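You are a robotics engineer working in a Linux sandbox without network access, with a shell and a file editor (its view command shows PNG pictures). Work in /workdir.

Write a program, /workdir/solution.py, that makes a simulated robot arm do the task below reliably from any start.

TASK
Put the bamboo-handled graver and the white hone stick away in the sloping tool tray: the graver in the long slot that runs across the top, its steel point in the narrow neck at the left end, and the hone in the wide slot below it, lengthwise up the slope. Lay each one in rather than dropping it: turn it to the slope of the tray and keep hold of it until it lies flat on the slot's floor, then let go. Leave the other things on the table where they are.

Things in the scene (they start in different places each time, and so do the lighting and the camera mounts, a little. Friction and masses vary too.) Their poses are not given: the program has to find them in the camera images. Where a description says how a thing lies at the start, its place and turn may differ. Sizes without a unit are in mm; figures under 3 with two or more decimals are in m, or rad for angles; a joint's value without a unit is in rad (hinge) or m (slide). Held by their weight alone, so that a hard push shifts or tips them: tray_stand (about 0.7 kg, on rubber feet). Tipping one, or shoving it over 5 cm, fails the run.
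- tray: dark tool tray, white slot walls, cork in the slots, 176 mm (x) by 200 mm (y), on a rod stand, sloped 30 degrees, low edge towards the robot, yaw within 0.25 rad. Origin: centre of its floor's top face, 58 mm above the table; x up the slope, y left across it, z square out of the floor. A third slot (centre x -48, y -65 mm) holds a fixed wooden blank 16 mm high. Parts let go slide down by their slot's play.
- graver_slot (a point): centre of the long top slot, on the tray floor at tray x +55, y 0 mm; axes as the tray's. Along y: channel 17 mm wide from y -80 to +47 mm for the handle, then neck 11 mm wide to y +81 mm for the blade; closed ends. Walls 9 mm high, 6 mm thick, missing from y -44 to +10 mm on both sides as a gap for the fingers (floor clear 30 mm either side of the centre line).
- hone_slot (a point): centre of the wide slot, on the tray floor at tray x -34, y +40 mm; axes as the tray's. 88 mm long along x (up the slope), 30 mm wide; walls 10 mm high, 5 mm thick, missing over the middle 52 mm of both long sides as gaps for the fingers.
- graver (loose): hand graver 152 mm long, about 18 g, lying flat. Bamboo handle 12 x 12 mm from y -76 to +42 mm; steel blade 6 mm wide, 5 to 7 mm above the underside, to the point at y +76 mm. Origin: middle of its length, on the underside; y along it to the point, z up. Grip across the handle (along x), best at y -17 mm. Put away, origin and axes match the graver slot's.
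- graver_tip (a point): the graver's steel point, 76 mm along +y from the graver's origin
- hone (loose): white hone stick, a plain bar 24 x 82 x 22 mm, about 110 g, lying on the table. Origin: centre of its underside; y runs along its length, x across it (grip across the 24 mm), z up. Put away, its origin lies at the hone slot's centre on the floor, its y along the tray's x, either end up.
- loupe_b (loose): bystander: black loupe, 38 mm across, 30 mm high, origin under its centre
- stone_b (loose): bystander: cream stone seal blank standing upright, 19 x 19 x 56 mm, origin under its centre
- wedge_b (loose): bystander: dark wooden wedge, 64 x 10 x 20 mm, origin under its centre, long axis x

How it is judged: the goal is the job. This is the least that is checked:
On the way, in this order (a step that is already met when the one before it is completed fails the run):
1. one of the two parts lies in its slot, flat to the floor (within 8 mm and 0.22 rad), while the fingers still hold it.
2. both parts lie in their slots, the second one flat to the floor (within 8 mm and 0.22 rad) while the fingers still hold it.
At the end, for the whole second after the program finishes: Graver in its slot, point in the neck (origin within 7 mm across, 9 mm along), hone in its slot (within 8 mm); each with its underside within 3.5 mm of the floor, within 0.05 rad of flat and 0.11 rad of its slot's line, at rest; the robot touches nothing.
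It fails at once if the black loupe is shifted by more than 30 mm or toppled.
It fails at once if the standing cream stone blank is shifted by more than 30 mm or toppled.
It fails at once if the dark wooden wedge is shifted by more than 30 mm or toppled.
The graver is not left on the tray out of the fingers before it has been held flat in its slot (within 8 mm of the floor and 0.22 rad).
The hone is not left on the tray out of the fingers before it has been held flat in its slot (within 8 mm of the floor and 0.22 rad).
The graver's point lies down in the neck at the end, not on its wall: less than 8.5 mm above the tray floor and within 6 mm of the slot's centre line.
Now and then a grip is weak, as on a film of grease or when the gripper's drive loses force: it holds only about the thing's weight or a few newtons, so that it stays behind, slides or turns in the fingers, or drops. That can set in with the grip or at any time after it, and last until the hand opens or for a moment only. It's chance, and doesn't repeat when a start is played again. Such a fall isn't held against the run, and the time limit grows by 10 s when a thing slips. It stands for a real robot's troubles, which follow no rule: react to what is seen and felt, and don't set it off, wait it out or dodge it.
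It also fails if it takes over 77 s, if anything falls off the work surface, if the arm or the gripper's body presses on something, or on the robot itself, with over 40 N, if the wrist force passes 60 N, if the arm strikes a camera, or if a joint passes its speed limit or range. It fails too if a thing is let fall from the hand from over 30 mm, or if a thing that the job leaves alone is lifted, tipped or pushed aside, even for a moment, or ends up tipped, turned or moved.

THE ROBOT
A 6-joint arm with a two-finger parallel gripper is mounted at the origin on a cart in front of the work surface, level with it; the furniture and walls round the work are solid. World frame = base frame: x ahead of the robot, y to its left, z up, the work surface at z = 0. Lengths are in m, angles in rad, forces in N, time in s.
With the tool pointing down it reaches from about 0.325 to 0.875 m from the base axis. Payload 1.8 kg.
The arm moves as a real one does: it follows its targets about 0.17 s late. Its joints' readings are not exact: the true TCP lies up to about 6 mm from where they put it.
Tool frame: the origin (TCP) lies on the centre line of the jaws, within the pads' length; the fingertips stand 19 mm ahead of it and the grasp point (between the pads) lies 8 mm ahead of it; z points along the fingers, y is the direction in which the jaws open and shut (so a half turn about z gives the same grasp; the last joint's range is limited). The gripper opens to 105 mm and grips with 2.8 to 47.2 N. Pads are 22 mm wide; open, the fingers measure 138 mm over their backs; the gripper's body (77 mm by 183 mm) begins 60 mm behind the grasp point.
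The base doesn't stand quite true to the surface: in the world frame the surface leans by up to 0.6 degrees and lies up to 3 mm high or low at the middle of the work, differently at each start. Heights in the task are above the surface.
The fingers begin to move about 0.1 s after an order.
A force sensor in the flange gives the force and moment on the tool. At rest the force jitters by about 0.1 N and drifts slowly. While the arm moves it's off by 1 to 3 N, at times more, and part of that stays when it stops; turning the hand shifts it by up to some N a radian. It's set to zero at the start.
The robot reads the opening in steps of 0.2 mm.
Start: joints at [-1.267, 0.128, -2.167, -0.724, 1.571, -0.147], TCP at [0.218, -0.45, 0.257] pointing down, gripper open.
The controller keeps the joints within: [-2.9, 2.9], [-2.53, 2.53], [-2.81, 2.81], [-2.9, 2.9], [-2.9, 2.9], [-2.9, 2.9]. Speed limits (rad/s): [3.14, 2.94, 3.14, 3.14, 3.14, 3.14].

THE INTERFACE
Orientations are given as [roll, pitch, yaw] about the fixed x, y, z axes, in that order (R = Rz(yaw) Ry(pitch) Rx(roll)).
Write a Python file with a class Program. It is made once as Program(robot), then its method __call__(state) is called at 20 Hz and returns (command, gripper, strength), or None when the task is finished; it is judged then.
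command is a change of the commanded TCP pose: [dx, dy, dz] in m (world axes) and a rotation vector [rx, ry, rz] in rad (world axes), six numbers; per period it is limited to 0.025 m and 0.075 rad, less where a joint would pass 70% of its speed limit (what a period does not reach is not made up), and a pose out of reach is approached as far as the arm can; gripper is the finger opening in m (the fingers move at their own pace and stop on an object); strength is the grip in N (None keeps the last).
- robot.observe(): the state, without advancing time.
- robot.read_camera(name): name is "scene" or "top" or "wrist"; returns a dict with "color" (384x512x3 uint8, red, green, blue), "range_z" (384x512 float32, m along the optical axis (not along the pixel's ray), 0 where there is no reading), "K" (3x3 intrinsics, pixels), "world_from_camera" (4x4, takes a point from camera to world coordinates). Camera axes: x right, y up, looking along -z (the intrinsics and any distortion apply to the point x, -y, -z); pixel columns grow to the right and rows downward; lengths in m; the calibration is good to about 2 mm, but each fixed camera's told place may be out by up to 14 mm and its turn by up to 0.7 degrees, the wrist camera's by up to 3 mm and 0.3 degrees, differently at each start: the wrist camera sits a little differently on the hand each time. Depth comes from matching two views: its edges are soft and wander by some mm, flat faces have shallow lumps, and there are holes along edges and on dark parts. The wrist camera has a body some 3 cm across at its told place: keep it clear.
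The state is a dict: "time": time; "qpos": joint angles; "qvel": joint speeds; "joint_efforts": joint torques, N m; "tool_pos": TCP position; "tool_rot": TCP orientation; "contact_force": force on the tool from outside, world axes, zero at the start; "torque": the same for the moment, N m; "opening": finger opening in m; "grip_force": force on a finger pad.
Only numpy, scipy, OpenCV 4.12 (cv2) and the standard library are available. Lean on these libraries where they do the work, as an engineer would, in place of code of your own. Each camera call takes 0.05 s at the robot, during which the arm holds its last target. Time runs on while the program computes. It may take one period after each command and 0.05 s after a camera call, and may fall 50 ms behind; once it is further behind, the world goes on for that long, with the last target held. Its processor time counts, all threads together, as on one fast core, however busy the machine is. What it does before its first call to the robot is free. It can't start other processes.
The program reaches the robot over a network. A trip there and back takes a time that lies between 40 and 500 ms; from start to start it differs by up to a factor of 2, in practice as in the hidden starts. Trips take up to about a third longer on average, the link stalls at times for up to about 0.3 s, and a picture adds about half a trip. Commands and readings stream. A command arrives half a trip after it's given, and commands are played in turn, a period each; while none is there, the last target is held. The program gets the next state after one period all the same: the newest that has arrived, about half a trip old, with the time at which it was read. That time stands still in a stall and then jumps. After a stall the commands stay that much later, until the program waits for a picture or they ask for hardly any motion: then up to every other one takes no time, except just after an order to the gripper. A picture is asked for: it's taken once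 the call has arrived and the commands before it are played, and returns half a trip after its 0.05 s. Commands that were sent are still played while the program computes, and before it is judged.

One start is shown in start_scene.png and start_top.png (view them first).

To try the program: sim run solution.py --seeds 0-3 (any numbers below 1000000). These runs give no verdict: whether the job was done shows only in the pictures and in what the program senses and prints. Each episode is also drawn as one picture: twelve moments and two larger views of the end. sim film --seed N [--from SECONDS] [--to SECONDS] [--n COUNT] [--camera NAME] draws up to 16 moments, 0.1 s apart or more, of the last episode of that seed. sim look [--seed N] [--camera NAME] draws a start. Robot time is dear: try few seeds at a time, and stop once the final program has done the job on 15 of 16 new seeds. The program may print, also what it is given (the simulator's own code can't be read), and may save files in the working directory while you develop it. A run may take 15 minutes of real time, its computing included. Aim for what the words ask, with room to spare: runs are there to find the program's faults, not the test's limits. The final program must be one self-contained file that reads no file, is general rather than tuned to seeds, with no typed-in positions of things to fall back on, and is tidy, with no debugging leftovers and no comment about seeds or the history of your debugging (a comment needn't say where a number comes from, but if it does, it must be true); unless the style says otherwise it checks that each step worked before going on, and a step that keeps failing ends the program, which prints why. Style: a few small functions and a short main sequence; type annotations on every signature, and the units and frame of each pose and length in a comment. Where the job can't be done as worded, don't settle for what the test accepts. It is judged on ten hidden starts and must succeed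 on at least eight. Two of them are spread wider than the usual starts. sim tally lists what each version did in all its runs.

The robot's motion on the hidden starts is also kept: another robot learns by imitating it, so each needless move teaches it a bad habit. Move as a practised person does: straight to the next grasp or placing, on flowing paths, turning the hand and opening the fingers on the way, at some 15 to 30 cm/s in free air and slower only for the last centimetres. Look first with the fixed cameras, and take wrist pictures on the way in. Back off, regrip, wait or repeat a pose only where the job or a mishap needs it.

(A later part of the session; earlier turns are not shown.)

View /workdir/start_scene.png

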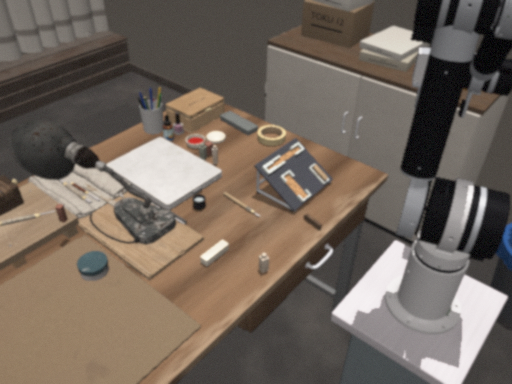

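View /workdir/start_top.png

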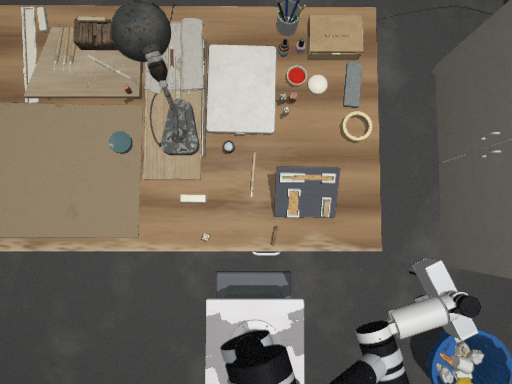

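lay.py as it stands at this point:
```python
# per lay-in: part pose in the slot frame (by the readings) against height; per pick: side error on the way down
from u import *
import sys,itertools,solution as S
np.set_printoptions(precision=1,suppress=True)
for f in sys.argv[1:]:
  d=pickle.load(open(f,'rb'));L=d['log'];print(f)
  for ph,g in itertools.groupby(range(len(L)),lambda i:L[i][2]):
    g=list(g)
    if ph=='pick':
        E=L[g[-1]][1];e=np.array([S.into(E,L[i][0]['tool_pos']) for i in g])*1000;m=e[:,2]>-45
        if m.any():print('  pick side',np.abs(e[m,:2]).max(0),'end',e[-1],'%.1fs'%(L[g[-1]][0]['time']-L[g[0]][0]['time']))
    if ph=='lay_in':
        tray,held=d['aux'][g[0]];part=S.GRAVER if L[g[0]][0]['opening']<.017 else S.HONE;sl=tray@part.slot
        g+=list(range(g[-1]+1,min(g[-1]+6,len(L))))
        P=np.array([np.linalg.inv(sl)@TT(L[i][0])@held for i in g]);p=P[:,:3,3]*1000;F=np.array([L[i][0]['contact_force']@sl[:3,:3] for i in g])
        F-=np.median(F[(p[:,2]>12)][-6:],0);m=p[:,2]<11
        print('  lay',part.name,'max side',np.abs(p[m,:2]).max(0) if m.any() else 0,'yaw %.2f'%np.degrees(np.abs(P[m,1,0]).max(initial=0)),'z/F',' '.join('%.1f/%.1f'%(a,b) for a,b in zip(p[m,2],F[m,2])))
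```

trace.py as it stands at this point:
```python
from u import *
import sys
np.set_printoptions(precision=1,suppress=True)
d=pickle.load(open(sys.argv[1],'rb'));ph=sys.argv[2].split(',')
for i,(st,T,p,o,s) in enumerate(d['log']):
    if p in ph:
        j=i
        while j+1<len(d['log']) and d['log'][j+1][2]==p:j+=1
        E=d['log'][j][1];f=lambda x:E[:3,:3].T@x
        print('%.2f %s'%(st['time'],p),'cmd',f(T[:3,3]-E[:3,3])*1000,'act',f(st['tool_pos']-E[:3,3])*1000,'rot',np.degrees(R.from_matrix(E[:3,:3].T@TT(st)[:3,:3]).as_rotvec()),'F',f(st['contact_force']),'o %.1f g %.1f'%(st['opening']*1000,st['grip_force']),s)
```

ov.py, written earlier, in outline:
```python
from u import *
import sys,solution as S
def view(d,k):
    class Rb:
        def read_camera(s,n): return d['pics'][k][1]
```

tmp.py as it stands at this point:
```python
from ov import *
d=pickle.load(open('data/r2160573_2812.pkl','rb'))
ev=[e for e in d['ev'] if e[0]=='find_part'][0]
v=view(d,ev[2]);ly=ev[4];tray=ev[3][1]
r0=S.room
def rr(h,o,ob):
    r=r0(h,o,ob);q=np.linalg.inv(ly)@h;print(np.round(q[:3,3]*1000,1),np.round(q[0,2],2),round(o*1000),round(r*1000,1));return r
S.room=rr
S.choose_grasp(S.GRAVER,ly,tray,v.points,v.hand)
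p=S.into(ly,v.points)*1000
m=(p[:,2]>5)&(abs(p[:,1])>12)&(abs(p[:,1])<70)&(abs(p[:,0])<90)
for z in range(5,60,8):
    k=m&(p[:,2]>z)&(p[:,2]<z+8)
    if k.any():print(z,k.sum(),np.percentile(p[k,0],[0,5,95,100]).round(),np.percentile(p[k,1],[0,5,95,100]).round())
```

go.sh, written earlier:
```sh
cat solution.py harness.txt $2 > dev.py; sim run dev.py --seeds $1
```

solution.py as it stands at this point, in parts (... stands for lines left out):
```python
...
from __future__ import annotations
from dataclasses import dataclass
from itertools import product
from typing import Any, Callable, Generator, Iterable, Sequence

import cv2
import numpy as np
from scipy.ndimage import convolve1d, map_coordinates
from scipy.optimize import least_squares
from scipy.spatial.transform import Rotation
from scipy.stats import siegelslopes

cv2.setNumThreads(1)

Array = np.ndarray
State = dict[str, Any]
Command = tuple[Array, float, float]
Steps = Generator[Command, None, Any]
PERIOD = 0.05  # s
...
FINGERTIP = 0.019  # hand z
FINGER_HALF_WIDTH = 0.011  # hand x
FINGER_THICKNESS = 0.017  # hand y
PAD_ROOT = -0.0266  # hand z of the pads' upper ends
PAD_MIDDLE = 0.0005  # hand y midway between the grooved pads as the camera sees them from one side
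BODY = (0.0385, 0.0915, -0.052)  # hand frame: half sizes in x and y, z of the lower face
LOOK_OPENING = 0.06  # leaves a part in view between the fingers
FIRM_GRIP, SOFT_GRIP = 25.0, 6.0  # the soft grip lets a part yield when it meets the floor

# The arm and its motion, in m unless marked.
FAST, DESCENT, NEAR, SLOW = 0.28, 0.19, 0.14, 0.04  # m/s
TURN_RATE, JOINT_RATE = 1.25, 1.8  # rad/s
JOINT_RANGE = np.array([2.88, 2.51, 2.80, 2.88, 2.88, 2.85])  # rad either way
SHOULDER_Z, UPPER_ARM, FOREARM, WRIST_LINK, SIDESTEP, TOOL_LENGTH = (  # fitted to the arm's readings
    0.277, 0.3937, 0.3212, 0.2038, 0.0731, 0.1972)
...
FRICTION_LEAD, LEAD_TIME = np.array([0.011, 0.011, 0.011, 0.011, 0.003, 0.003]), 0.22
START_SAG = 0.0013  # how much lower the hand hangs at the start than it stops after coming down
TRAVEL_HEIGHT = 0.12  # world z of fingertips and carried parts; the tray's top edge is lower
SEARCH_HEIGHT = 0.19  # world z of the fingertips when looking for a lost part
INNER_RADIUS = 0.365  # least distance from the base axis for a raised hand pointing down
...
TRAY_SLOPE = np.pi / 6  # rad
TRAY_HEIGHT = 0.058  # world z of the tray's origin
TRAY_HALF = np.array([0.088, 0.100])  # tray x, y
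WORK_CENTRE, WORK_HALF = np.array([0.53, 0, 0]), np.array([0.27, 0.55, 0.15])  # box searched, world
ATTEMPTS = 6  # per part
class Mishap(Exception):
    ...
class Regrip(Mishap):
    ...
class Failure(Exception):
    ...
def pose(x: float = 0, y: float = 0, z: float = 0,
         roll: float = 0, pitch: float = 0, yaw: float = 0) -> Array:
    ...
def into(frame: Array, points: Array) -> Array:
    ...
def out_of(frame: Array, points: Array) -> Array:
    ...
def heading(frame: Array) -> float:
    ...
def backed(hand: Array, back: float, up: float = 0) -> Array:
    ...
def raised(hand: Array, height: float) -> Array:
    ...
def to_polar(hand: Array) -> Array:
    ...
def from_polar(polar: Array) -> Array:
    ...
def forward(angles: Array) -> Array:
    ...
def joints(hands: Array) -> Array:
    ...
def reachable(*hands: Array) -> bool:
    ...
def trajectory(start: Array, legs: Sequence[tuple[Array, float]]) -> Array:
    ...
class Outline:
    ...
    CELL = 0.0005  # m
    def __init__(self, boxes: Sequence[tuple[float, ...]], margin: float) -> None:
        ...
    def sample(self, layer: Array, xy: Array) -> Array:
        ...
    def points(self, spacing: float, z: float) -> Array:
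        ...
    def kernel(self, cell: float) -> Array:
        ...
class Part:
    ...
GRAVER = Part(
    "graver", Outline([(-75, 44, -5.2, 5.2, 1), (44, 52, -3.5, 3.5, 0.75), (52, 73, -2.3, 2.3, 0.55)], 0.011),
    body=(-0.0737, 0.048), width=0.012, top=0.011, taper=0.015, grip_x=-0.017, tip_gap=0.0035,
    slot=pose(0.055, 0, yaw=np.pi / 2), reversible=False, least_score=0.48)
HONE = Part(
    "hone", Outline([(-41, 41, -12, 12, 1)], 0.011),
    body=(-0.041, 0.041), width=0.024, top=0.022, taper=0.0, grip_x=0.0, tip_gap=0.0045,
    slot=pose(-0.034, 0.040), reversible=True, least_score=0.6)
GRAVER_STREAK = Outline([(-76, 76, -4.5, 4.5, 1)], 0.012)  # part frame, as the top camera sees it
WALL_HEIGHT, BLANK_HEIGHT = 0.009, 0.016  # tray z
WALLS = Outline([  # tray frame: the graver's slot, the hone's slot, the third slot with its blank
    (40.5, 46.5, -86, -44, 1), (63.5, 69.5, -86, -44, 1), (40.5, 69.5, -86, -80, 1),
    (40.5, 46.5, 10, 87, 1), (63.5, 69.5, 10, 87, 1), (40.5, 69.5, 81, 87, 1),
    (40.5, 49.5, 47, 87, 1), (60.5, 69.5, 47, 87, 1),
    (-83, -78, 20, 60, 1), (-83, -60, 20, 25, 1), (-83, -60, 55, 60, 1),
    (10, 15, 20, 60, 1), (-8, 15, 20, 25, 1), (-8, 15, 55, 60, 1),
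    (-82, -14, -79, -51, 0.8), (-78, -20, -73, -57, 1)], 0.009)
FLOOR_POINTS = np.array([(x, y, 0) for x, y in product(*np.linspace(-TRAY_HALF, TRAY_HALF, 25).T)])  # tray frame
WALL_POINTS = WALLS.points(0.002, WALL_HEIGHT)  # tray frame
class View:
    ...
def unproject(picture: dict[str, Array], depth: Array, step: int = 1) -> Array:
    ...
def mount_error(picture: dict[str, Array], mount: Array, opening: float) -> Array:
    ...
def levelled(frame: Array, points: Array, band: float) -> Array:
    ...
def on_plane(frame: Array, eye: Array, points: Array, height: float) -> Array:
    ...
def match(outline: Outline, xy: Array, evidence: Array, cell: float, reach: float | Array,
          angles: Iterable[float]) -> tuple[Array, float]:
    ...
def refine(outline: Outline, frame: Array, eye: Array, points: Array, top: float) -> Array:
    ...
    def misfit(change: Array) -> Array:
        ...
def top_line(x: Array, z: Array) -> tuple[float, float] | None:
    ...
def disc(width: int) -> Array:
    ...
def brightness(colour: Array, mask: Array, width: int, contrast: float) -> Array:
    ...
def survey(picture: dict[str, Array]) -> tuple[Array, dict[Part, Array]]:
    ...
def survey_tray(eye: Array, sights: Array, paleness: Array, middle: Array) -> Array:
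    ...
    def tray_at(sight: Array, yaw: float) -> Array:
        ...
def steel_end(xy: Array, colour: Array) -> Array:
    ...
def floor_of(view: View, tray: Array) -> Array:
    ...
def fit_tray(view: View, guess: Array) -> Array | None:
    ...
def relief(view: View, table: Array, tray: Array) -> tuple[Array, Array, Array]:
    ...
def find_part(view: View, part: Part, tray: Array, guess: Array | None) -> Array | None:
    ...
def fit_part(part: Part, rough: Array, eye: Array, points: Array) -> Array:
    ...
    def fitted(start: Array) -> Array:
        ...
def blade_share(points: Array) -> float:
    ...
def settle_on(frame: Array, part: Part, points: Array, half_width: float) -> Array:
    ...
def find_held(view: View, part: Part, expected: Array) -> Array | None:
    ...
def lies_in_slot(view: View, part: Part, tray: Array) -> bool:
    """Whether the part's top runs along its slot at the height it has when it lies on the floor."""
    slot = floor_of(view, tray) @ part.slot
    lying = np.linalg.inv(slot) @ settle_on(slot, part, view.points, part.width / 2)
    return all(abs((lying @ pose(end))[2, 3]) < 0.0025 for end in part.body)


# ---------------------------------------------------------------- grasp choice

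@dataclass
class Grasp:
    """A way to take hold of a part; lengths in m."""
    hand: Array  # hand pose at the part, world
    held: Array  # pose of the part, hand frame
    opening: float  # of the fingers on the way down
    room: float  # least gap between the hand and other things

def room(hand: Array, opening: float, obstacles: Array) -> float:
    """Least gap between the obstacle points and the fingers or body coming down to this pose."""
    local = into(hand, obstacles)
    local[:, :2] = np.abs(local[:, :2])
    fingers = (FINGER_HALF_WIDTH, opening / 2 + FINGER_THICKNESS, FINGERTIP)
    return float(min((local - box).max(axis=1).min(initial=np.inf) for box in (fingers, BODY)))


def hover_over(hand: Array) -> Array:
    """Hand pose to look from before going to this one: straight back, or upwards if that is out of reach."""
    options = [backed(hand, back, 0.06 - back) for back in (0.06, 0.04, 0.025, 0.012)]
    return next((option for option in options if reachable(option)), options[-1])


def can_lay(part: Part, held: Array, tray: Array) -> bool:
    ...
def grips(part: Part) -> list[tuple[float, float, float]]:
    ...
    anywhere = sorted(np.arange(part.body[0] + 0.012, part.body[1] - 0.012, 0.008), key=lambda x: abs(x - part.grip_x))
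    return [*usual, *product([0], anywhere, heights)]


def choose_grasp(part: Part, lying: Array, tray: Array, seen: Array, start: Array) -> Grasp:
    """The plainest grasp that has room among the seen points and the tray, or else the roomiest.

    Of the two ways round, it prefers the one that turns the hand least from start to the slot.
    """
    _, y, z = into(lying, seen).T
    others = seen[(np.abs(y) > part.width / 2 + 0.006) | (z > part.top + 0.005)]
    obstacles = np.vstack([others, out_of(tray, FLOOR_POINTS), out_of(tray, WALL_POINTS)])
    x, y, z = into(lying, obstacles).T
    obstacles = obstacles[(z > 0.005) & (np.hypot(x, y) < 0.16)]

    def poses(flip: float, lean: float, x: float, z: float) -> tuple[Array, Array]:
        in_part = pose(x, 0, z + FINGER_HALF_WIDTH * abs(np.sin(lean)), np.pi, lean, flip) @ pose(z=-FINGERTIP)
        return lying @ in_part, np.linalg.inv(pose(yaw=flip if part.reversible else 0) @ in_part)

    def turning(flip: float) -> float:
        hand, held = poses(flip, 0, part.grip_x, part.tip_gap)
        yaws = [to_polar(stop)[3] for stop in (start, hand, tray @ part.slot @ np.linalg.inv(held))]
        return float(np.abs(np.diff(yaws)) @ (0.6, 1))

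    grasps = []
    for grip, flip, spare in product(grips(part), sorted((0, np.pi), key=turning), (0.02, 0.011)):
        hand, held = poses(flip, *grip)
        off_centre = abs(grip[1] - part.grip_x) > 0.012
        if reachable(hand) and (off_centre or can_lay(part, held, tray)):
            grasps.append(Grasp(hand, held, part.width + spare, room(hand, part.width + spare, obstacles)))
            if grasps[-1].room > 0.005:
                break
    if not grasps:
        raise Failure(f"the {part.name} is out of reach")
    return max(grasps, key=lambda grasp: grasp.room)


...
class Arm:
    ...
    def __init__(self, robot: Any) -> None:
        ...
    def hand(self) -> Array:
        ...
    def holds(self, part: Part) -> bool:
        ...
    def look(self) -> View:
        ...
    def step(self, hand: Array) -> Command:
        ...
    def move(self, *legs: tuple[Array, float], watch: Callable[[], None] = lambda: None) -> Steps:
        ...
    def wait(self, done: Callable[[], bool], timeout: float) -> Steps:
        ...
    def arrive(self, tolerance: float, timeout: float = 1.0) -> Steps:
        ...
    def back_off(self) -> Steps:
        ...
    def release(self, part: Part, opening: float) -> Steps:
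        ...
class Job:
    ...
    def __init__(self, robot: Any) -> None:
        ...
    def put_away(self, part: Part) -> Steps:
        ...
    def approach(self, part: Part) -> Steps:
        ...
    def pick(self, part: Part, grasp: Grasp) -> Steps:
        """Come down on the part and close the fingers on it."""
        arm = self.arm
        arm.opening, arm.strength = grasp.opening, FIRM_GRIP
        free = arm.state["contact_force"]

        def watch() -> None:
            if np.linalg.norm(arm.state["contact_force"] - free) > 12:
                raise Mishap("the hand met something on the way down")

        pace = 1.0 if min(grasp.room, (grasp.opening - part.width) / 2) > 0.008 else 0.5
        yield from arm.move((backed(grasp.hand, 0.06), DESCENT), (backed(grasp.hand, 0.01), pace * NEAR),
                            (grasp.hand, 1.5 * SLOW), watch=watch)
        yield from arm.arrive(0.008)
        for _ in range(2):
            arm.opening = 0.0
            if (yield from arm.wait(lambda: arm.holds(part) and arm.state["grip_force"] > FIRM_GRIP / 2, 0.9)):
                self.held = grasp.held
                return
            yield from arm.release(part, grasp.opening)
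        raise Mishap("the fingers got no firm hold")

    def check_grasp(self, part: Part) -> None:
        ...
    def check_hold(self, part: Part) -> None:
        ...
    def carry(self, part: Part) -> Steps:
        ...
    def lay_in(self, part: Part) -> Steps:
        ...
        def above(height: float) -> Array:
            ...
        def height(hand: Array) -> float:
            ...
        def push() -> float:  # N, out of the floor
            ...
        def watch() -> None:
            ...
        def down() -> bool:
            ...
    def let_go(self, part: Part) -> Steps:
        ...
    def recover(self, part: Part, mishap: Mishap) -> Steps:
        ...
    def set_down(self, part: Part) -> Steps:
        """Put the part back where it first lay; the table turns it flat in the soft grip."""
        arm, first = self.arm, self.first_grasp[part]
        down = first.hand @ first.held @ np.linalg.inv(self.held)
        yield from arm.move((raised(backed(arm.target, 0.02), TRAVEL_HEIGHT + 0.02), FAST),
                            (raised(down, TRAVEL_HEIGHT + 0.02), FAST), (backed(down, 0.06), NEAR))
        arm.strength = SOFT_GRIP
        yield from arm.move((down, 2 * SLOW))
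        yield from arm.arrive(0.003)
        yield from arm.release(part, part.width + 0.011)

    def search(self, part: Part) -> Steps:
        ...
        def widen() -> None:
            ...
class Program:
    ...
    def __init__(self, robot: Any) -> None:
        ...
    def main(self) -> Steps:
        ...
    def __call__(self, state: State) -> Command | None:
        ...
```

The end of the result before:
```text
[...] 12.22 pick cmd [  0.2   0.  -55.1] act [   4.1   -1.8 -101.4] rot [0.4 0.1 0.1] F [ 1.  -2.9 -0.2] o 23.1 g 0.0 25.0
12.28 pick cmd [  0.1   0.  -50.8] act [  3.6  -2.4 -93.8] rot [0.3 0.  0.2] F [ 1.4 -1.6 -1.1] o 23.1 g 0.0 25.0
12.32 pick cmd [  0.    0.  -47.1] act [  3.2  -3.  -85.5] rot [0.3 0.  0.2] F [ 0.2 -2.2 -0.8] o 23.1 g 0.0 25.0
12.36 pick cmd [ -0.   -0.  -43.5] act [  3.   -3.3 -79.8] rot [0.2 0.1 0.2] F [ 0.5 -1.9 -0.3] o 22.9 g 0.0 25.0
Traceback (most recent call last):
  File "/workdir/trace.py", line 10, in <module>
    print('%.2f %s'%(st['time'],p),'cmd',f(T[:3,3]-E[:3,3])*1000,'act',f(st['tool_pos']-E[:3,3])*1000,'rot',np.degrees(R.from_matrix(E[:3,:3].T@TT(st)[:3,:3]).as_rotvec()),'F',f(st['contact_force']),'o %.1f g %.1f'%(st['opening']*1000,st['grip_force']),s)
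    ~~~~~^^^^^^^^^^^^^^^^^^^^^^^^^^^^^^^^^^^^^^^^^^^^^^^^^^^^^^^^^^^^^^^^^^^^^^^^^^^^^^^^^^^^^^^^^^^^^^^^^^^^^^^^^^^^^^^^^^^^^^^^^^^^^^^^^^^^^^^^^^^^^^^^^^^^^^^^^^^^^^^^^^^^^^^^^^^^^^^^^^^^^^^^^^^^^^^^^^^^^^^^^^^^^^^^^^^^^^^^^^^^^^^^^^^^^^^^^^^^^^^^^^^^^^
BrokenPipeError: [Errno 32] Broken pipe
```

```bash
cd /workdir && cp solution.py v14.bak && python3 - <<'E'
s=open('solution.py').read()
def rep(a,b):
    global s
    assert s.count(a)==1,a
    s=s.replace(a,b)
rep('''    room: float  # least gap between the hand and other things
''','''    centred: bool  # whether the fingers will fit the gap in the slot's walls
    obstacles: Array  # (n, 3) points of the other things, world
    room: float  # least gap between the hand and these
''')
rep('''    Of the two ways round, it prefers the one that turns the hand least from start to the slot.
''','''    An off-centre grasp, which costs a regrip, is taken only if no centred one fits. Of the two
    ways round, it prefers the one that turns the hand least from start to the slot.
''')
rep('''        off_centre = abs(grip[1] - part.grip_x) > 0.012
        if reachable(hand) and (off_centre or can_lay(part, held, tray)):
            grasps.append(Grasp(hand, held, part.width + spare, room(hand, part.width + spare, obstacles)))
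            if grasps[-1].room > 0.005:
                break
    if not grasps:
        raise Failure(f"the {part.name} is out of reach")
    return max(grasps, key=lambda grasp: grasp.room)
''','''        centred, opening = abs(grip[1] - part.grip_x) < 0.009, part.width + spare
        if reachable(hand) and (not centred or can_lay(part, held, tray)):
            grasps.append(Grasp(hand, held, opening, centred, obstacles, room(hand, opening, obstacles)))
            if grasps[-1].room > AMPLE_ROOM:
                break
    if not grasps:
        raise Failure(f"the {part.name} is out of reach")
    return max(grasps, key=lambda grasp: (grasp.centred and grasp.room > LEAST_ROOM, grasp.room // 0.001))


def clear_place(part: Part, grasp: Grasp) -> Array:
    """The pose of the part at this grasp, moved sideways if that gives the fingers more room along it."""
    lying, half = grasp.hand @ grasp.held, -part.body[0] - 0.008

    def gap(shift: float) -> float:
        hands = (lying @ pose(x, shift, part.tip_gap + FINGERTIP, np.pi) for x in np.linspace(-half, half, 7))
        return min(2 * AMPLE_ROOM, *(room(hand, part.width + 0.02, grasp.obstacles) for hand in hands))

    return lying @ pose(y=max((0, 0.01, -0.01, 0.02, -0.02, 0.03, -0.03), key=gap))
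''')
rep('''FIRM_GRIP, SOFT_GRIP =''','''AMPLE_ROOM, LEAST_ROOM = 0.006, 0.002  # beside the hand, for coming down in one go and after steadying
FIRM_GRIP, SOFT_GRIP =''')
rep('''        pace = 1.0 if min(grasp.room, (grasp.opening - part.width) / 2) > 0.008 else 0.5
        yield from arm.move((backed(grasp.hand, 0.06), DESCENT), (backed(grasp.hand, 0.01), pace * NEAR),
                            (grasp.hand, 1.5 * SLOW), watch=watch)
''','''        if grasp.room > AMPLE_ROOM:
            pace = 1.0 if min(grasp.room, (grasp.opening - part.width) / 2) > 0.008 else 0.5
            legs = [(backed(grasp.hand, 0.06), DESCENT), (backed(grasp.hand, 0.01), pace * NEAR)]
        else:  # steady the hand above a close neighbour before going past it
            yield from arm.move((backed(grasp.hand, 0.07), DESCENT), watch=watch)
            yield from arm.arrive(0.0015, 1.5)
            legs = []
        yield from arm.move(*legs, (grasp.hand, 1.5 * SLOW), watch=watch)
''')
rep('''        """Put the part back where it first lay; the table turns it flat in the soft grip."""
        arm, first = self.arm, self.first_grasp[part]
        down = first.hand @ first.held @ np.linalg.inv(self.held)
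''','''        """Put the part back about where it first lay; the table turns it flat in the soft grip."""
        arm = self.arm
        down = clear_place(part, self.first_grasp[part]) @ np.linalg.inv(self.held)
''')
open('solution.py','w').write(s)
E
cat fault.py; bash go.sh 1001
```

```text
import sys
# usage: fault.py name "part:phase:frac_steps" ...   opens the fingers for 4 periods at that step of that phase (first time only)
open(sys.argv[1],'w').write('''
_F=%r
_n={};_left=[0]
_pa=Job.put_away
def _put(self,part):
    _L['part']=part; yield from _pa(self,part)
Job.put_away=_put
def _fault(p,st,c):
    k=(_L['part'].name,_L.get('phase')); _n[k]=_n.get(k,0)+1
    for f in _F:
        a,b,n=f.split(':')
        if (a,b)==k and n.isdigit() and _n[k]==int(n): _left[0]=5; print('INJECT drop',f,st['time'],st['tool_pos']*1000)
    if _left[0]>0:
        _left[0]-=1; return c[0],_L['part'].width+.012,c[2]
    return c
_li=Job.lay_in
def _lay(self,part):
    for f in list(_F):
        a,b,n=f.split(':')
        if a==part.name and b=='shift':
            _F.remove(f); print('INJECT shift',f); self.tray=self.tray@pose(*[float(x)/1000 for x in n.split(',')])
    yield from _li(self,part)
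Job.lay_in=_lay
_pi=Job.pick
def _pick(self,part,g):
    for f in list(_F):
        a,b,n=f.split(':')
        if a==part.name and b=='skew':
            _F.remove(f); print('INJECT skew',f); x,l=[float(v) for v in n.split(',')]
            g=replace(g,hand=pose(z=.011*abs(np.sin(l)))@g.hand@pose(x/1000,0,.019,pitch=l)@pose(z=-.019))
    yield from _pi(self,part,g)
Job.pick=_pick
'''%sys.argv[2:])
seed 1001: ran (23.35 s, 0.16 s of it while the program computed)
  peaks (forces smoothed over 0.04 s; joint_speed as a share of its limit): {'wrist_N': 9.31, 'joint_speed': 0.52}
  printed:
      3.6 find_part 23ms graver [360.3 251.2  -2.8   0.8   0.   71. ] vs guess [14.9  9.8 -2.8  0.8  0.  -1. ]
      3.6 choose_grasp 48ms [-17.    0.   22.5 180.    0.  180. ] open 23 yaw -1.90 room 3
      9.7 find_held 4ms in expected [-0.2 -0.   0.6  0.  -0.1 -0. ]
      9.7 fit_tray 19ms [ 484.1 -168.    53.5    0.7  -29.4    7.9] vs guess [ 0.5 -4.  -5.5  0.3  0.6 -0.6]
          ends [-1.2 -0.8]
     14.2 find_part 21ms hone [406.7 103.2  -3.    0.8  -0.5  76.6] vs guess [-0.6 -1.7 -3.   0.8 -0.5  1.6]
     14.2 choose_grasp 4ms [ -0.   -0.   23.5 180.    0.   -0. ] open 44 yaw -1.80 room 6
     18.9 find_held 0ms in expected [ 1.4 -0.  -0.1 -0.   0.1 -0. ]
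     18.9 fit_tray 24ms [ 484.6 -168.    53.9    0.5  -29.4    7.8] vs guess [ 0.6 -0.2  0.1 -0.3  0.  -0. ]
          ends [-0.1 -0. ]
    data/r2162287_3044.pkl
seed 1001 drawn, picture: /workdir/pics/film_39_1001.png
1 run
```

```bash
cd /workdir && python3 lay.py data/r2162287_3044.pkl | cut -c1-200; python3 trace.py data/r2162287_3044.pkl pick 2>/dev/null| head -62 | cut -c1-70; echo 'LEAST_ROOM=0.0045' > fa.txt; bash go.sh 1001 fa.txt | tee out.txt
```

```text
data/r2162287_3044.pkl
  pick side [1.3 1.6] end [ 0.3 -0.4  0.1] 3.5s
  lay graver max side [0.8 0.4] yaw 0.04 z/F 10.0/0.3 8.1/0.0 6.1/-0.2 4.3/0.4 2.6/0.3 1.3/0.8 0.2/0.5 -0.3/5.7 -0.3/4.5 -0.4/5.4 -0.4/5.2 -0.4/4.7
  pick side [2.7 1.9] end [-0.4 -0.  -0.1] 2.1s
  lay hone max side [0.4 0.6] yaw 0.05 z/F 9.9/-0.0 8.7/0.5 6.5/-0.5 5.9/-0.3 5.9/-0.3 1.6/0.3 0.6/-0.4 -0.0/2.0 -0.2/12.2 -0.3/9.8 -0.3/9.6 -0.3/9.0
3.66 pick cmd [  14.7   -8.3 -119.3] act [  57.9  -66.7 -133.8] rot [ 
4.12 pick cmd [  14.5   -8.2 -118.5] act [  15.2  -11.3 -120.4] rot [ 
4.17 pick cmd [  13.9   -7.9 -116.5] act [  15.1  -10.7 -120.2] rot [ 
4.22 pick cmd [  12.8   -7.3 -112.9] act [  15.1  -10.2 -120. ] rot [ 
4.27 pick cmd [  11.2   -6.4 -107.5] act [  15.1   -9.9 -119.9] rot [ 
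4.32 pick cmd [   9.1   -5.2 -100.6] act [  15.    -9.7 -119.7] rot [ 
4.37 pick cmd [  6.8  -4.  -92.9] act [  14.8   -9.6 -119.2] rot [ 0.9
4.42 pick cmd [  4.6  -2.7 -85.4] act [  14.2   -9.4 -118.2] rot [ 1. 
4.47 pick cmd [  2.7  -1.6 -79.2] act [  13.3   -9.2 -116.2] rot [ 1. 
4.52 pick cmd [  1.4  -0.8 -74.7] act [  12.1   -8.8 -112.8] rot [ 1. 
4.57 pick cmd [  0.6  -0.3 -71.9] act [  10.5   -8.2 -107.8] rot [ 1. 
4.62 pick cmd [  0.2  -0.1 -70.6] act [   8.7   -7.3 -101.4] rot [ 0.9
4.67 pick cmd [  0.   -0.  -70.1] act [  6.8  -6.  -94.1] rot [ 0.7  0
4.71 pick cmd [  0.  -0. -70.] act [  5.7  -4.6 -87.7] rot [ 0.5  0.2 
4.77 pick cmd [  0.  -0. -70.] act [  4.6  -2.6 -79.6] rot [ 0.2  0.4 
4.82 pick cmd [  0.  -0. -70.] act [  4.   -1.2 -74.2] rot [-0.1  0.5 
4.86 pick cmd [  0.  -0. -70.] act [  3.6  -0.3 -71.1] rot [-0.2  0.6 
4.92 pick cmd [  0.  -0. -70.] act [  3.    0.4 -68.9] rot [-0.3  0.6 
4.96 pick cmd [  0.  -0. -70.] act [  2.5   0.5 -68.6] rot [-0.2  0.5 
5.01 pick cmd [  0.  -0. -70.] act [  1.9   0.3 -69. ] rot [-0.1  0.4 
5.07 pick cmd [  0.  -0. -70.] act [  1.5   0.2 -69.4] rot [-0.1  0.3 
5.12 pick cmd [ -0.    0.  -69.9] act [  1.3   0.2 -69.6] rot [-0.   0
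5.17 pick cmd [ -0.    0.  -69.7] act [  1.2   0.2 -69.6] rot [-0.   0
5.21 pick cmd [ -0.   0. -69.] act [  1.   -0.  -69.8] rot [-0.   0.2 
5.27 pick cmd [ -0.    0.  -67.8] act [  0.6  -0.4 -70. ] rot [0.  0.1
5.32 pick cmd [ -0.   0. -66.] act [  0.4  -0.5 -70.1] rot [0.  0.1 0.
5.36 pick cmd [ -0.    0.  -63.7] act [  0.4  -0.5 -70.1] rot [0.  0.1
5.42 pick cmd [ -0.    0.  -60.9] act [  0.2  -0.7 -70.4] rot [0.1 0. 
5.46 pick cmd [ -0.   0. -58.] act [ -0.   -0.9 -70.4] rot [ 0.2 -0.  
5.52 pick cmd [ -0.   0. -55.] act [ -0.2  -1.1 -69.8] rot [ 0.2 -0.  
5.57 pick cmd [ -0.   0. -52.] act [ -0.3  -1.1 -68.7] rot [ 0.2 -0.1 
5.60 pick cmd [ -0.   0. -49.] act [ -0.3  -1.2 -67.5] rot [ 0.2 -0.1 
5.67 pick cmd [ -0.   0. -46.] act [ -0.3  -1.2 -64.4] rot [ 0.2 -0.  
5.71 pick cmd [ -0.   0. -43.] act [ -0.3  -1.1 -62. ] rot [ 0.1 -0.  
5.77 pick cmd [ -0.   0. -40.] act [ -0.1  -1.  -58.3] rot [0.1 0.  0.
5.82 pick cmd [ -0.   0. -37.] act [ -0.   -0.9 -55. ] rot [0.  0.1 0.
5.86 pick cmd [ -0.   0. -34.] act [  0.1  -0.7 -52.3] rot [0.  0.1 0.
5.92 pick cmd [ -0.   0. -31.] act [  0.2  -0.6 -48.6] rot [-0.   0.1 
5.97 pick cmd [ -0.   0. -28.] act [  0.4  -0.4 -45.5] rot [-0.   0.1 
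6.02 pick cmd [ -0.   0. -25.] act [  0.5  -0.3 -42.5] rot [-0.1  0.2 
6.02 pick cmd [ -0.   0. -22.] act [  0.5  -0.3 -42.5] rot [-0.1  0.2 
6.02 pick cmd [ -0.   0. -19.] act [  0.5  -0.3 -42.5] rot [-0.1  0.2 
6.02 pick cmd [ -0.   0. -16.] act [  0.5  -0.3 -42.5] rot [-0.1  0.2 
6.02 pick cmd [ -0.   0. -13.] act [  0.5  -0.3 -42.5] rot [-0.1  0.2 
6.27 pick cmd [ -0.   0. -10.] act [  1.3   0.6 -28.2] rot [-0.2  0.3 
6.32 pick cmd [-0.   0.  -7.2] act [  1.1   0.4 -27. ] rot [-0.2  0.3 
6.36 pick cmd [-0.   0.  -4.8] act [  0.8   0.1 -26.8] rot [-0.1  0.2 
6.41 pick cmd [-0.   0.  -2.8] act [  0.2  -0.6 -27.1] rot [0.  0.1 0.
6.46 pick cmd [-0.   0.  -1.4] act [ -0.5  -1.3 -26.6] rot [ 0.2 -0.1 
6.52 pick cmd [-0.   0.  -0.5] act [ -0.7  -1.6 -24.5] rot [ 0.2 -0.1 
6.54 pick cmd [-0.   0.  -0.1] act [ -0.7  -1.5 -23.1] rot [ 0.2 -0.1 
6.54 pick cmd [-0.  0. -0.] act [ -0.7  -1.5 -23.1] rot [ 0.2 -0.1 -0.
6.54 pick cmd [0. 0. 0.] act [ -0.7  -1.5 -23.1] rot [ 0.2 -0.1 -0. ] 
6.72 pick cmd [0. 0. 0.] act [  0.4  -0.4 -10.8] rot [-0.   0.1  0. ] 
6.77 pick cmd [0. 0. 0.] act [ 0.5 -0.2 -7.7] rot [-0.1  0.2  0. ] F [
6.82 pick cmd [0. 0. 0.] act [ 0.7 -0.1 -5. ] rot [-0.1  0.2  0. ] F [
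6.86 pick cmd [0. 0. 0.] act [ 0.8  0.  -3.2] rot [-0.1  0.2  0. ] F [
6.92 pick cmd [0. 0. 0.] act [ 0.8  0.1 -1.2] rot [-0.1  0.2  0. ] F [
6.97 pick cmd [0. 0. 0.] act [ 0.8  0.1 -0.2] rot [-0.1  0.2  0. ] F [
7.02 pick cmd [0. 0. 0.] act [ 0.7 -0.   0.3] rot [-0.1  0.2  0. ] F [
7.06 pick cmd [0. 0. 0.] act [ 0.6 -0.1  0.4] rot [-0.1  0.2  0. ] F [
7.11 pick cmd [0. 0. 0.] act [ 0.4 -0.3  0.2] rot [-0.   0.1  0. ] F [
seed 1001: ran (29.07 s, 0.16 s of it while the program computed)
  peaks (forces smoothed over 0.04 s; joint_speed as a share of its limit): {'wrist_N': 10.03, 'joint_speed': 0.52}
  printed:
      3.6 find_part 24ms graver [360.3 251.2  -2.8   0.8   0.   71. ] vs guess [14.9  9.8 -2.8  0.8  0.  -1. ]
      3.6 choose_grasp 47ms [ 18.3  -0.   22.5 180.    0.  180. ] open 32 yaw -1.90 room 7
    graver: it cannot be laid in from this grasp
     10.6 fit_tray 12ms None
     10.6 find_part 44ms graver [340.5 258.3  -2.6   0.8  -0.7  71.2] vs guess None
     11.5 find_part 28ms graver [340.5 258.3  -2.4   0.8  -0.6  71.3] vs guess [-0.1 -0.   0.2 -0.   0.1  0.1]
     11.5 choose_grasp 4ms [-17.    0.   22.5 180.    0.  180. ] open 32 yaw -1.90 room 18
     15.9 find_held 0ms in expected [-0.6 -0.  -0.1  0.   0.5 -0. ]
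     15.9 fit_tray 20ms [ 484.3 -168.1   53.6    0.7  -29.5    7.9] vs guess [ 0.6 -4.1 -5.5  0.3  0.5 -0.6]
          ends [-0.9 -0.9]
     20.3 find_part 16ms hone [406.9 103.6  -2.9   0.8  -0.1  76.1] vs guess [-0.2 -1.7 -2.9  0.8 -0.1  1.1]
     20.3 choose_grasp 0ms [ -0.   -0.   23.5 180.    0.   -0. ] open 44 yaw -1.81 room 52
     24.8 find_held 0ms in expected [ 2.  -0.  -0.7 -0.   0.5 -0. ]
     24.8 fit_tray 24ms [ 484.6 -168.    53.9    0.4  -29.4    7.9] vs guess [ 0.5 -0.   0.1 -0.3  0.   0. ]
          ends [-0.1 -0.2]
    data/r2162634_3097.pkl
seed 1001 drawn, picture: /workdir/pics/film_40_1001.png
1 run
```

```bash
cd /workdir && cat > tmp.py <<'E'
from ov import *
import glob
for f in sorted(glob.glob('data/r2*.pkl')):
  d=pickle.load(open(f,'rb'))
  if 'mount' not in d or 'ev' not in d: continue
  for ev in d['ev']:
    if ev[0]!='find_part' or ev[4] is None or ev[3][2] is None: continue
    try:v=view(d,ev[2])
    except Exception as e: print(e);continue
    ly=ev[4];part=S.GRAVER if ev[3][0]=='graver' else S.HONE
    if ly[2,3]>.012: continue
    p=S.into(ly,v.points)*1000;e=abs(p[:,1])-part.width*500
    m=(p[:,2]>5)&(e>0)&(e<18)&(abs(p[:,0]-part.grip_x*1000)<30)
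    hi=(p[:,2]>part.top*1000+3)&(e<6)&(abs(p[:,0]-part.grip_x*1000)<30)
    print(f[5:13],part.name,'beyond edge: n>4,>6,>8',[(m&(e>k)).sum().item() for k in(4,6,8)],'max %.1f'%e[m].max(initial=0),'z',p[m&(e>6),2].round()[:8],'high',hi.sum(),p[hi,2].max(initial=0).round())
E
python3 tmp.py
```

```text
r2149092 graver beyond edge: n>4,>6,>8 [0, 0, 0] max 0.0 z [] high 0 0.0
r2149167 graver beyond edge: n>4,>6,>8 [0, 0, 0] max 0.0 z [] high 0 0.0
r2149167 hone beyond edge: n>4,>6,>8 [0, 0, 0] max 2.7 z [] high 0 0.0
r2152015 graver beyond edge: n>4,>6,>8 [0, 0, 0] max 0.1 z [] high 0 0.0
r2152015 hone beyond edge: n>4,>6,>8 [0, 0, 0] max 2.1 z [] high 0 0.0
r2152035 graver beyond edge: n>4,>6,>8 [0, 0, 0] max 0.2 z [] high 0 0.0
r2152035 hone beyond edge: n>4,>6,>8 [0, 0, 0] max 3.8 z [] high 0 0.0
r2153088 graver beyond edge: n>4,>6,>8 [0, 0, 0] max 0.2 z [] high 0 0.0
r2153088 hone beyond edge: n>4,>6,>8 [0, 0, 0] max 2.9 z [] high 0 0.0
r2153092 graver beyond edge: n>4,>6,>8 [0, 0, 0] max 0.0 z [] high 0 0.0
r2153092 hone beyond edge: n>4,>6,>8 [0, 0, 0] max 3.0 z [] high 0 0.0
r2153097 graver beyond edge: n>4,>6,>8 [0, 0, 0] max 0.3 z [] high 0 0.0
r2153097 hone beyond edge: n>4,>6,>8 [0, 0, 0] max 3.1 z [] high 0 0.0
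r2153103 graver beyond edge: n>4,>6,>8 [0, 0, 0] max 0.0 z [] high 0 0.0
r2153103 hone beyond edge: n>4,>6,>8 [0, 0, 0] max 2.9 z [] high 0 0.0
r2155752 graver beyond edge: n>4,>6,>8 [0, 0, 0] max 0.0 z [] high 0 0.0
r2155752 graver beyond edge: n>4,>6,>8 [0, 0, 0] max 0.5 z [] high 0 0.0
r2155752 hone beyond edge: n>4,>6,>8 [0, 0, 0] max 2.2 z [] high 0 0.0
r2155752 hone beyond edge: n>4,>6,>8 [0, 0, 0] max 3.6 z [] high 0 0.0
r2156048 graver beyond edge: n>4,>6,>8 [0, 0, 0] max 0.0 z [] high 0 0.0
r2156315 graver beyond edge: n>4,>6,>8 [0, 0, 0] max 0.1 z [] high 0 0.0
r2156315 hone beyond edge: n>4,>6,>8 [0, 0, 0] max 2.0 z [] high 0 0.0
r2156713 graver beyond edge: n>4,>6,>8 [0, 0, 0] max 0.1 z [] high 0 0.0
r2156713 graver beyond edge: n>4,>6,>8 [0, 0, 0] max 0.1 z [] high 0 0.0
r2156713 graver beyond edge: n>4,>6,>8 [0, 0, 0] max 0.0 z [] high 0 0.0
r2156713 hone beyond edge: n>4,>6,>8 [3, 3, 3] max 12.4 z [19.  7. 15.] high 0 0.0
r2156713 hone beyond edge: n>4,>6,>8 [0, 0, 0] max 2.3 z [] high 0 0.0
r2157863 graver beyond edge: n>4,>6,>8 [0, 0, 0] max 0.0 z [] high 0 0.0
r2157863 graver beyond edge: n>4,>6,>8 [0, 0, 0] max 0.7 z [] high 0 0.0
r2157863 hone beyond edge: n>4,>6,>8 [0, 0, 0] max 2.7 z [] high 0 0.0
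r2157863 hone beyond edge: n>4,>6,>8 [0, 0, 0] max 2.7 z [] high 0 0.0
r2158172 graver beyond edge: n>4,>6,>8 [0, 0, 0] max 0.0 z [] high 0 0.0
r2158172 hone beyond edge: n>4,>6,>8 [0, 0, 0] max 2.3 z [] high 0 0.0
r2158172 hone beyond edge: n>4,>6,>8 [0, 0, 0] max 2.0 z [] high 0 0.0
r2160481 graver beyond edge: n>4,>6,>8 [0, 0, 0] max 0.1 z [] high 0 0.0
r2160481 hone beyond edge: n>4,>6,>8 [0, 0, 0] max 2.9 z [] high 0 0.0
r2160573 graver beyond edge: n>4,>6,>8 [0, 0, 0] max 0.2 z [] high 0 0.0
r2160573 graver beyond edge: n>4,>6,>8 [0, 0, 0] max 0.3 z [] high 0 0.0
r2160573 hone beyond edge: n>4,>6,>8 [0, 0, 0] max 3.5 z [] high 0 0.0
r2160573 hone beyond edge: n>4,>6,>8 [0, 0, 0] max 3.0 z [] high 0 0.0
r2162287 graver beyond edge: n>4,>6,>8 [0, 0, 0] max 0.2 z [] high 0 0.0
r2162287 hone beyond edge: n>4,>6,>8 [0, 0, 0] max 2.4 z [] high 0 0.0
r2162634 graver beyond edge: n>4,>6,>8 [0, 0, 0] max 0.2 z [] high 0 0.0
r2162634 graver beyond edge: n>4,>6,>8 [0, 0, 0] max 1.1 z [] high 0 0.0
r2162634 hone beyond edge: n>4,>6,>8 [0, 0, 0] max 2.4 z [] high 0 0.0
```

```bash
cd /workdir && cat > tmp.py <<'E'
from ov import *
for f in ['data/r2162287_3044.pkl']+__import__('glob').glob('data/r2156713*'):
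  d=pickle.load(open(f,'rb'))
  ev=[e for e in d['ev'] if e[0]=='find_part' and e[3][0]=='hone'][0]
  v=view(d,ev[2]);ly=ev[4]
  g=S.choose_grasp(S.HONE,ly,ev[3][1],v.points,v.hand)
  p=S.into(ly,g.obstacles)*1000
  m=(abs(p[:,0])<40)&(abs(p[:,1])<60);print(f,g.room,g.opening,S.into(ly,g.hand[:3,3]));print(p[m].round())
E
python3 tmp.py
```

```text
data/r2162287_3044.pkl 0.0060669272549059815 0.044 [-0.      0.      0.0235]
[[ 29. -37.  12.]
 [ 17. -35.  47.]
 [ 34. -35.   5.]]
data/r2156713_2437.pkl 0.010033181294434246 0.044 [-0.     -0.      0.0235]
[[  9.  60.   7.]
 [ 11.  59.   6.]
 [ 10.  59.   9.]
 [  9.  60.  12.]
 [ 12.  59.   7.]
 [ 11.  59.  10.]
 [ 10.  60.  14.]
 [ 14.  59.   7.]
 [ 13.  59.  10.]
 [ 11.  60.  14.]
 [ 16.  59.   6.]
 [ 14.  59.  11.]
 [ 13.  60.  15.]
 [ 12.  60.  18.]
 [ 15.  59.  11.]
 [ 14.  59.  16.]
 [ 12.  59.  21.]
 [ 11.  60.  23.]
 [ 10.  60.  27.]
 [ 15.  59.  16.]
 [ 13.  59.  22.]
 [ 12.  59.  26.]
 [ 10.  59.  30.]
 [  9.  60.  32.]
 [  8.  60.  36.]
 [ 14.  59.  23.]
 [ 12.  59.  28.]
 [ 11.  58.  33.]
 [  9.  59.  36.]
 [  9.  59.  38.]
 [  8.  60.  40.]
 [ 16.  59.  24.]
 [ 13.  58.  31.]
 [ 11.  58.  35.]
 [ 10.  58.  38.]
 [  9.  58.  41.]
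 [  9.  59.  42.]
 [ 21. -24.  19.]
 [ 15.  58.  30.]
 [ 12.  57.  36.]
 [ 11.  57.  41.]
 [ 10.  58.  42.]
 [ 10.  59.  43.]
 [ 27. -23.   7.]
 [ 16.  58.  32.]
 [ 15.  59.  33.]
 [ 12.  57.  41.]
 [ 11.  58.  43.]
 [ 10.  59.  45.]
 [ 26. -23.  15.]
 [ 15.  59.  38.]
 [ 12.  58.  44.]
 [ 12.  59.  45.]
 [ 15.  59.  40.]
 [ 13.  59.  44.]]
```

```bash
cd /workdir && python3 - <<'E'
s=open('solution.py').read()
def rep(a,b):
    global s
    assert s.count(a)==1,a
    s=s.replace(a,b)
rep('''    _, y, z = into(lying, seen).T
    others = seen[(np.abs(y) > part.width / 2 + 0.006) | (z > part.top + 0.005)]
    obstacles = np.vstack([others, out_of(tray, FLOOR_POINTS), out_of(tray, WALL_POINTS)])
    x, y, z = into(lying, obstacles).T
    obstacles = obstacles[(z > 0.005) & (np.hypot(x, y) < 0.16)]
''','''    obstacles = obstacles_round(part, lying, tray, seen)
''')
rep('''def hover_over(''','''def obstacles_round(part: Part, lying: Array, tray: Array, seen: Array) -> Array:
    """World points (n, 3) of the tray and of other things seen near the part, without stray readings."""
    def in_the_way(points: Array) -> Array:
        x, y, z = into(lying, points).T
        return points[(z > 0.005) & (np.hypot(x, y) < 0.16)]

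    _, y, z = into(lying, seen).T
    others = in_the_way(seen[(np.abs(y) > part.width / 2 + 0.006) | (z > part.top + 0.005)])
    solid = KDTree(others).query(others, k=[5], distance_upper_bound=0.006)[0][:, 0] < np.inf
    return np.vstack([others[solid], in_the_way(out_of(tray, np.vstack([FLOOR_POINTS, WALL_POINTS])))])


def hover_over(''')
rep('''from scipy.spatial.transform''','''from scipy.spatial import KDTree
from scipy.spatial.transform''')
open('solution.py','w').write(s)
E
cat > tmp.py <<'E'
from ov import *
import glob,time
for f in sorted(glob.glob('data/r2*.pkl')):
  d=pickle.load(open(f,'rb'))
  if 'mount' not in d or 'ev' not in d: continue
  o=[]
  for ev in d['ev']:
    if ev[0]!='find_part' or ev[4] is None or ev[3][2] is None: continue
    v=view(d,ev[2]);ly=ev[4];part=S.GRAVER if ev[3][0]=='graver' else S.HONE
    t=time.process_time();g=S.choose_grasp(part,ly,ev[3][1],v.points,v.hand);t=time.process_time()-t
    S.choose_grasp(part,ly,ev[3][1],np.empty((0,3)),v.hand)
    o.append('%s r%.0f o%.0f x%.0f %.0fms'%(part.name[0],g.room*1e3,g.opening*1e3,g.held[0,3]*1e3,t*1e3))
  print(f[5:13],' | '.join(o))
E
python3 tmp.py
```

```text
r2149092 g r53 o32 x-17 8ms
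r2149167 g r18 o32 x-17 4ms | g r38 o32 x17 3ms | h r20 o44 x0 4ms | h r14 o44 x0 5ms
r2152015 g r18 o32 x-17 4ms | h r19 o44 x0 4ms
r2152035 g r53 o32 x-17 8ms | h r57 o44 x-0 3ms
r2153088 g r9 o32 x17 12ms | h r8 o44 x-0 10ms
r2153092 g r10 o32 x-17 4ms | h r77 o44 x-0 3ms
r2153097 g r40 o32 x-17 7ms | h r46 o44 x-0 3ms
r2153103 g r51 o32 x-17 3ms | h r13 o44 x-0 5ms
r2155752 g r35 o32 x-17 5ms | g r29 o32 x-17 5ms | h r46 o44 x-0 3ms | h r39 o44 x-0 6ms
r2156048 g r44 o32 x-17 3ms | g r11 o32 x34 78ms | g r12 o32 x-62 77ms | g r12 o32 x-62 75ms | g r9 o32 x34 83ms
r2156315 g r33 o32 x17 7ms | h r20 o44 x0 4ms
r2156713 g r25 o32 x17 6ms | g r20 o32 x17 5ms | g r22 o32 x17 5ms | h r18 o44 x-0 8ms | h r19 o44 x-0 7ms
r2157863 g r44 o32 x-17 3ms | g r13 o32 x-62 76ms | g r45 o32 x-17 3ms | h r19 o44 x0 4ms | h r5 o35 x-0 176ms
r2158172 g r44 o32 x-17 4ms | g r14 o32 x-17 5ms | h r20 o44 x0 7ms | h r12 o44 x0 11ms
r2160481 g r17 o32 x17 10ms | h r30 o44 x0 13ms
r2160573 g r3 o23 x-17 47ms | g r6 o23 x-9 7ms | h r52 o44 x-0 3ms | h r55 o44 x-0 3ms
r2162287 g r3 o23 x-17 46ms | h r54 o44 x-0 3ms
r2162634 g r3 o23 x-17 46ms | g r18 o32 x-17 4ms | h r52 o44 x-0 3ms
```

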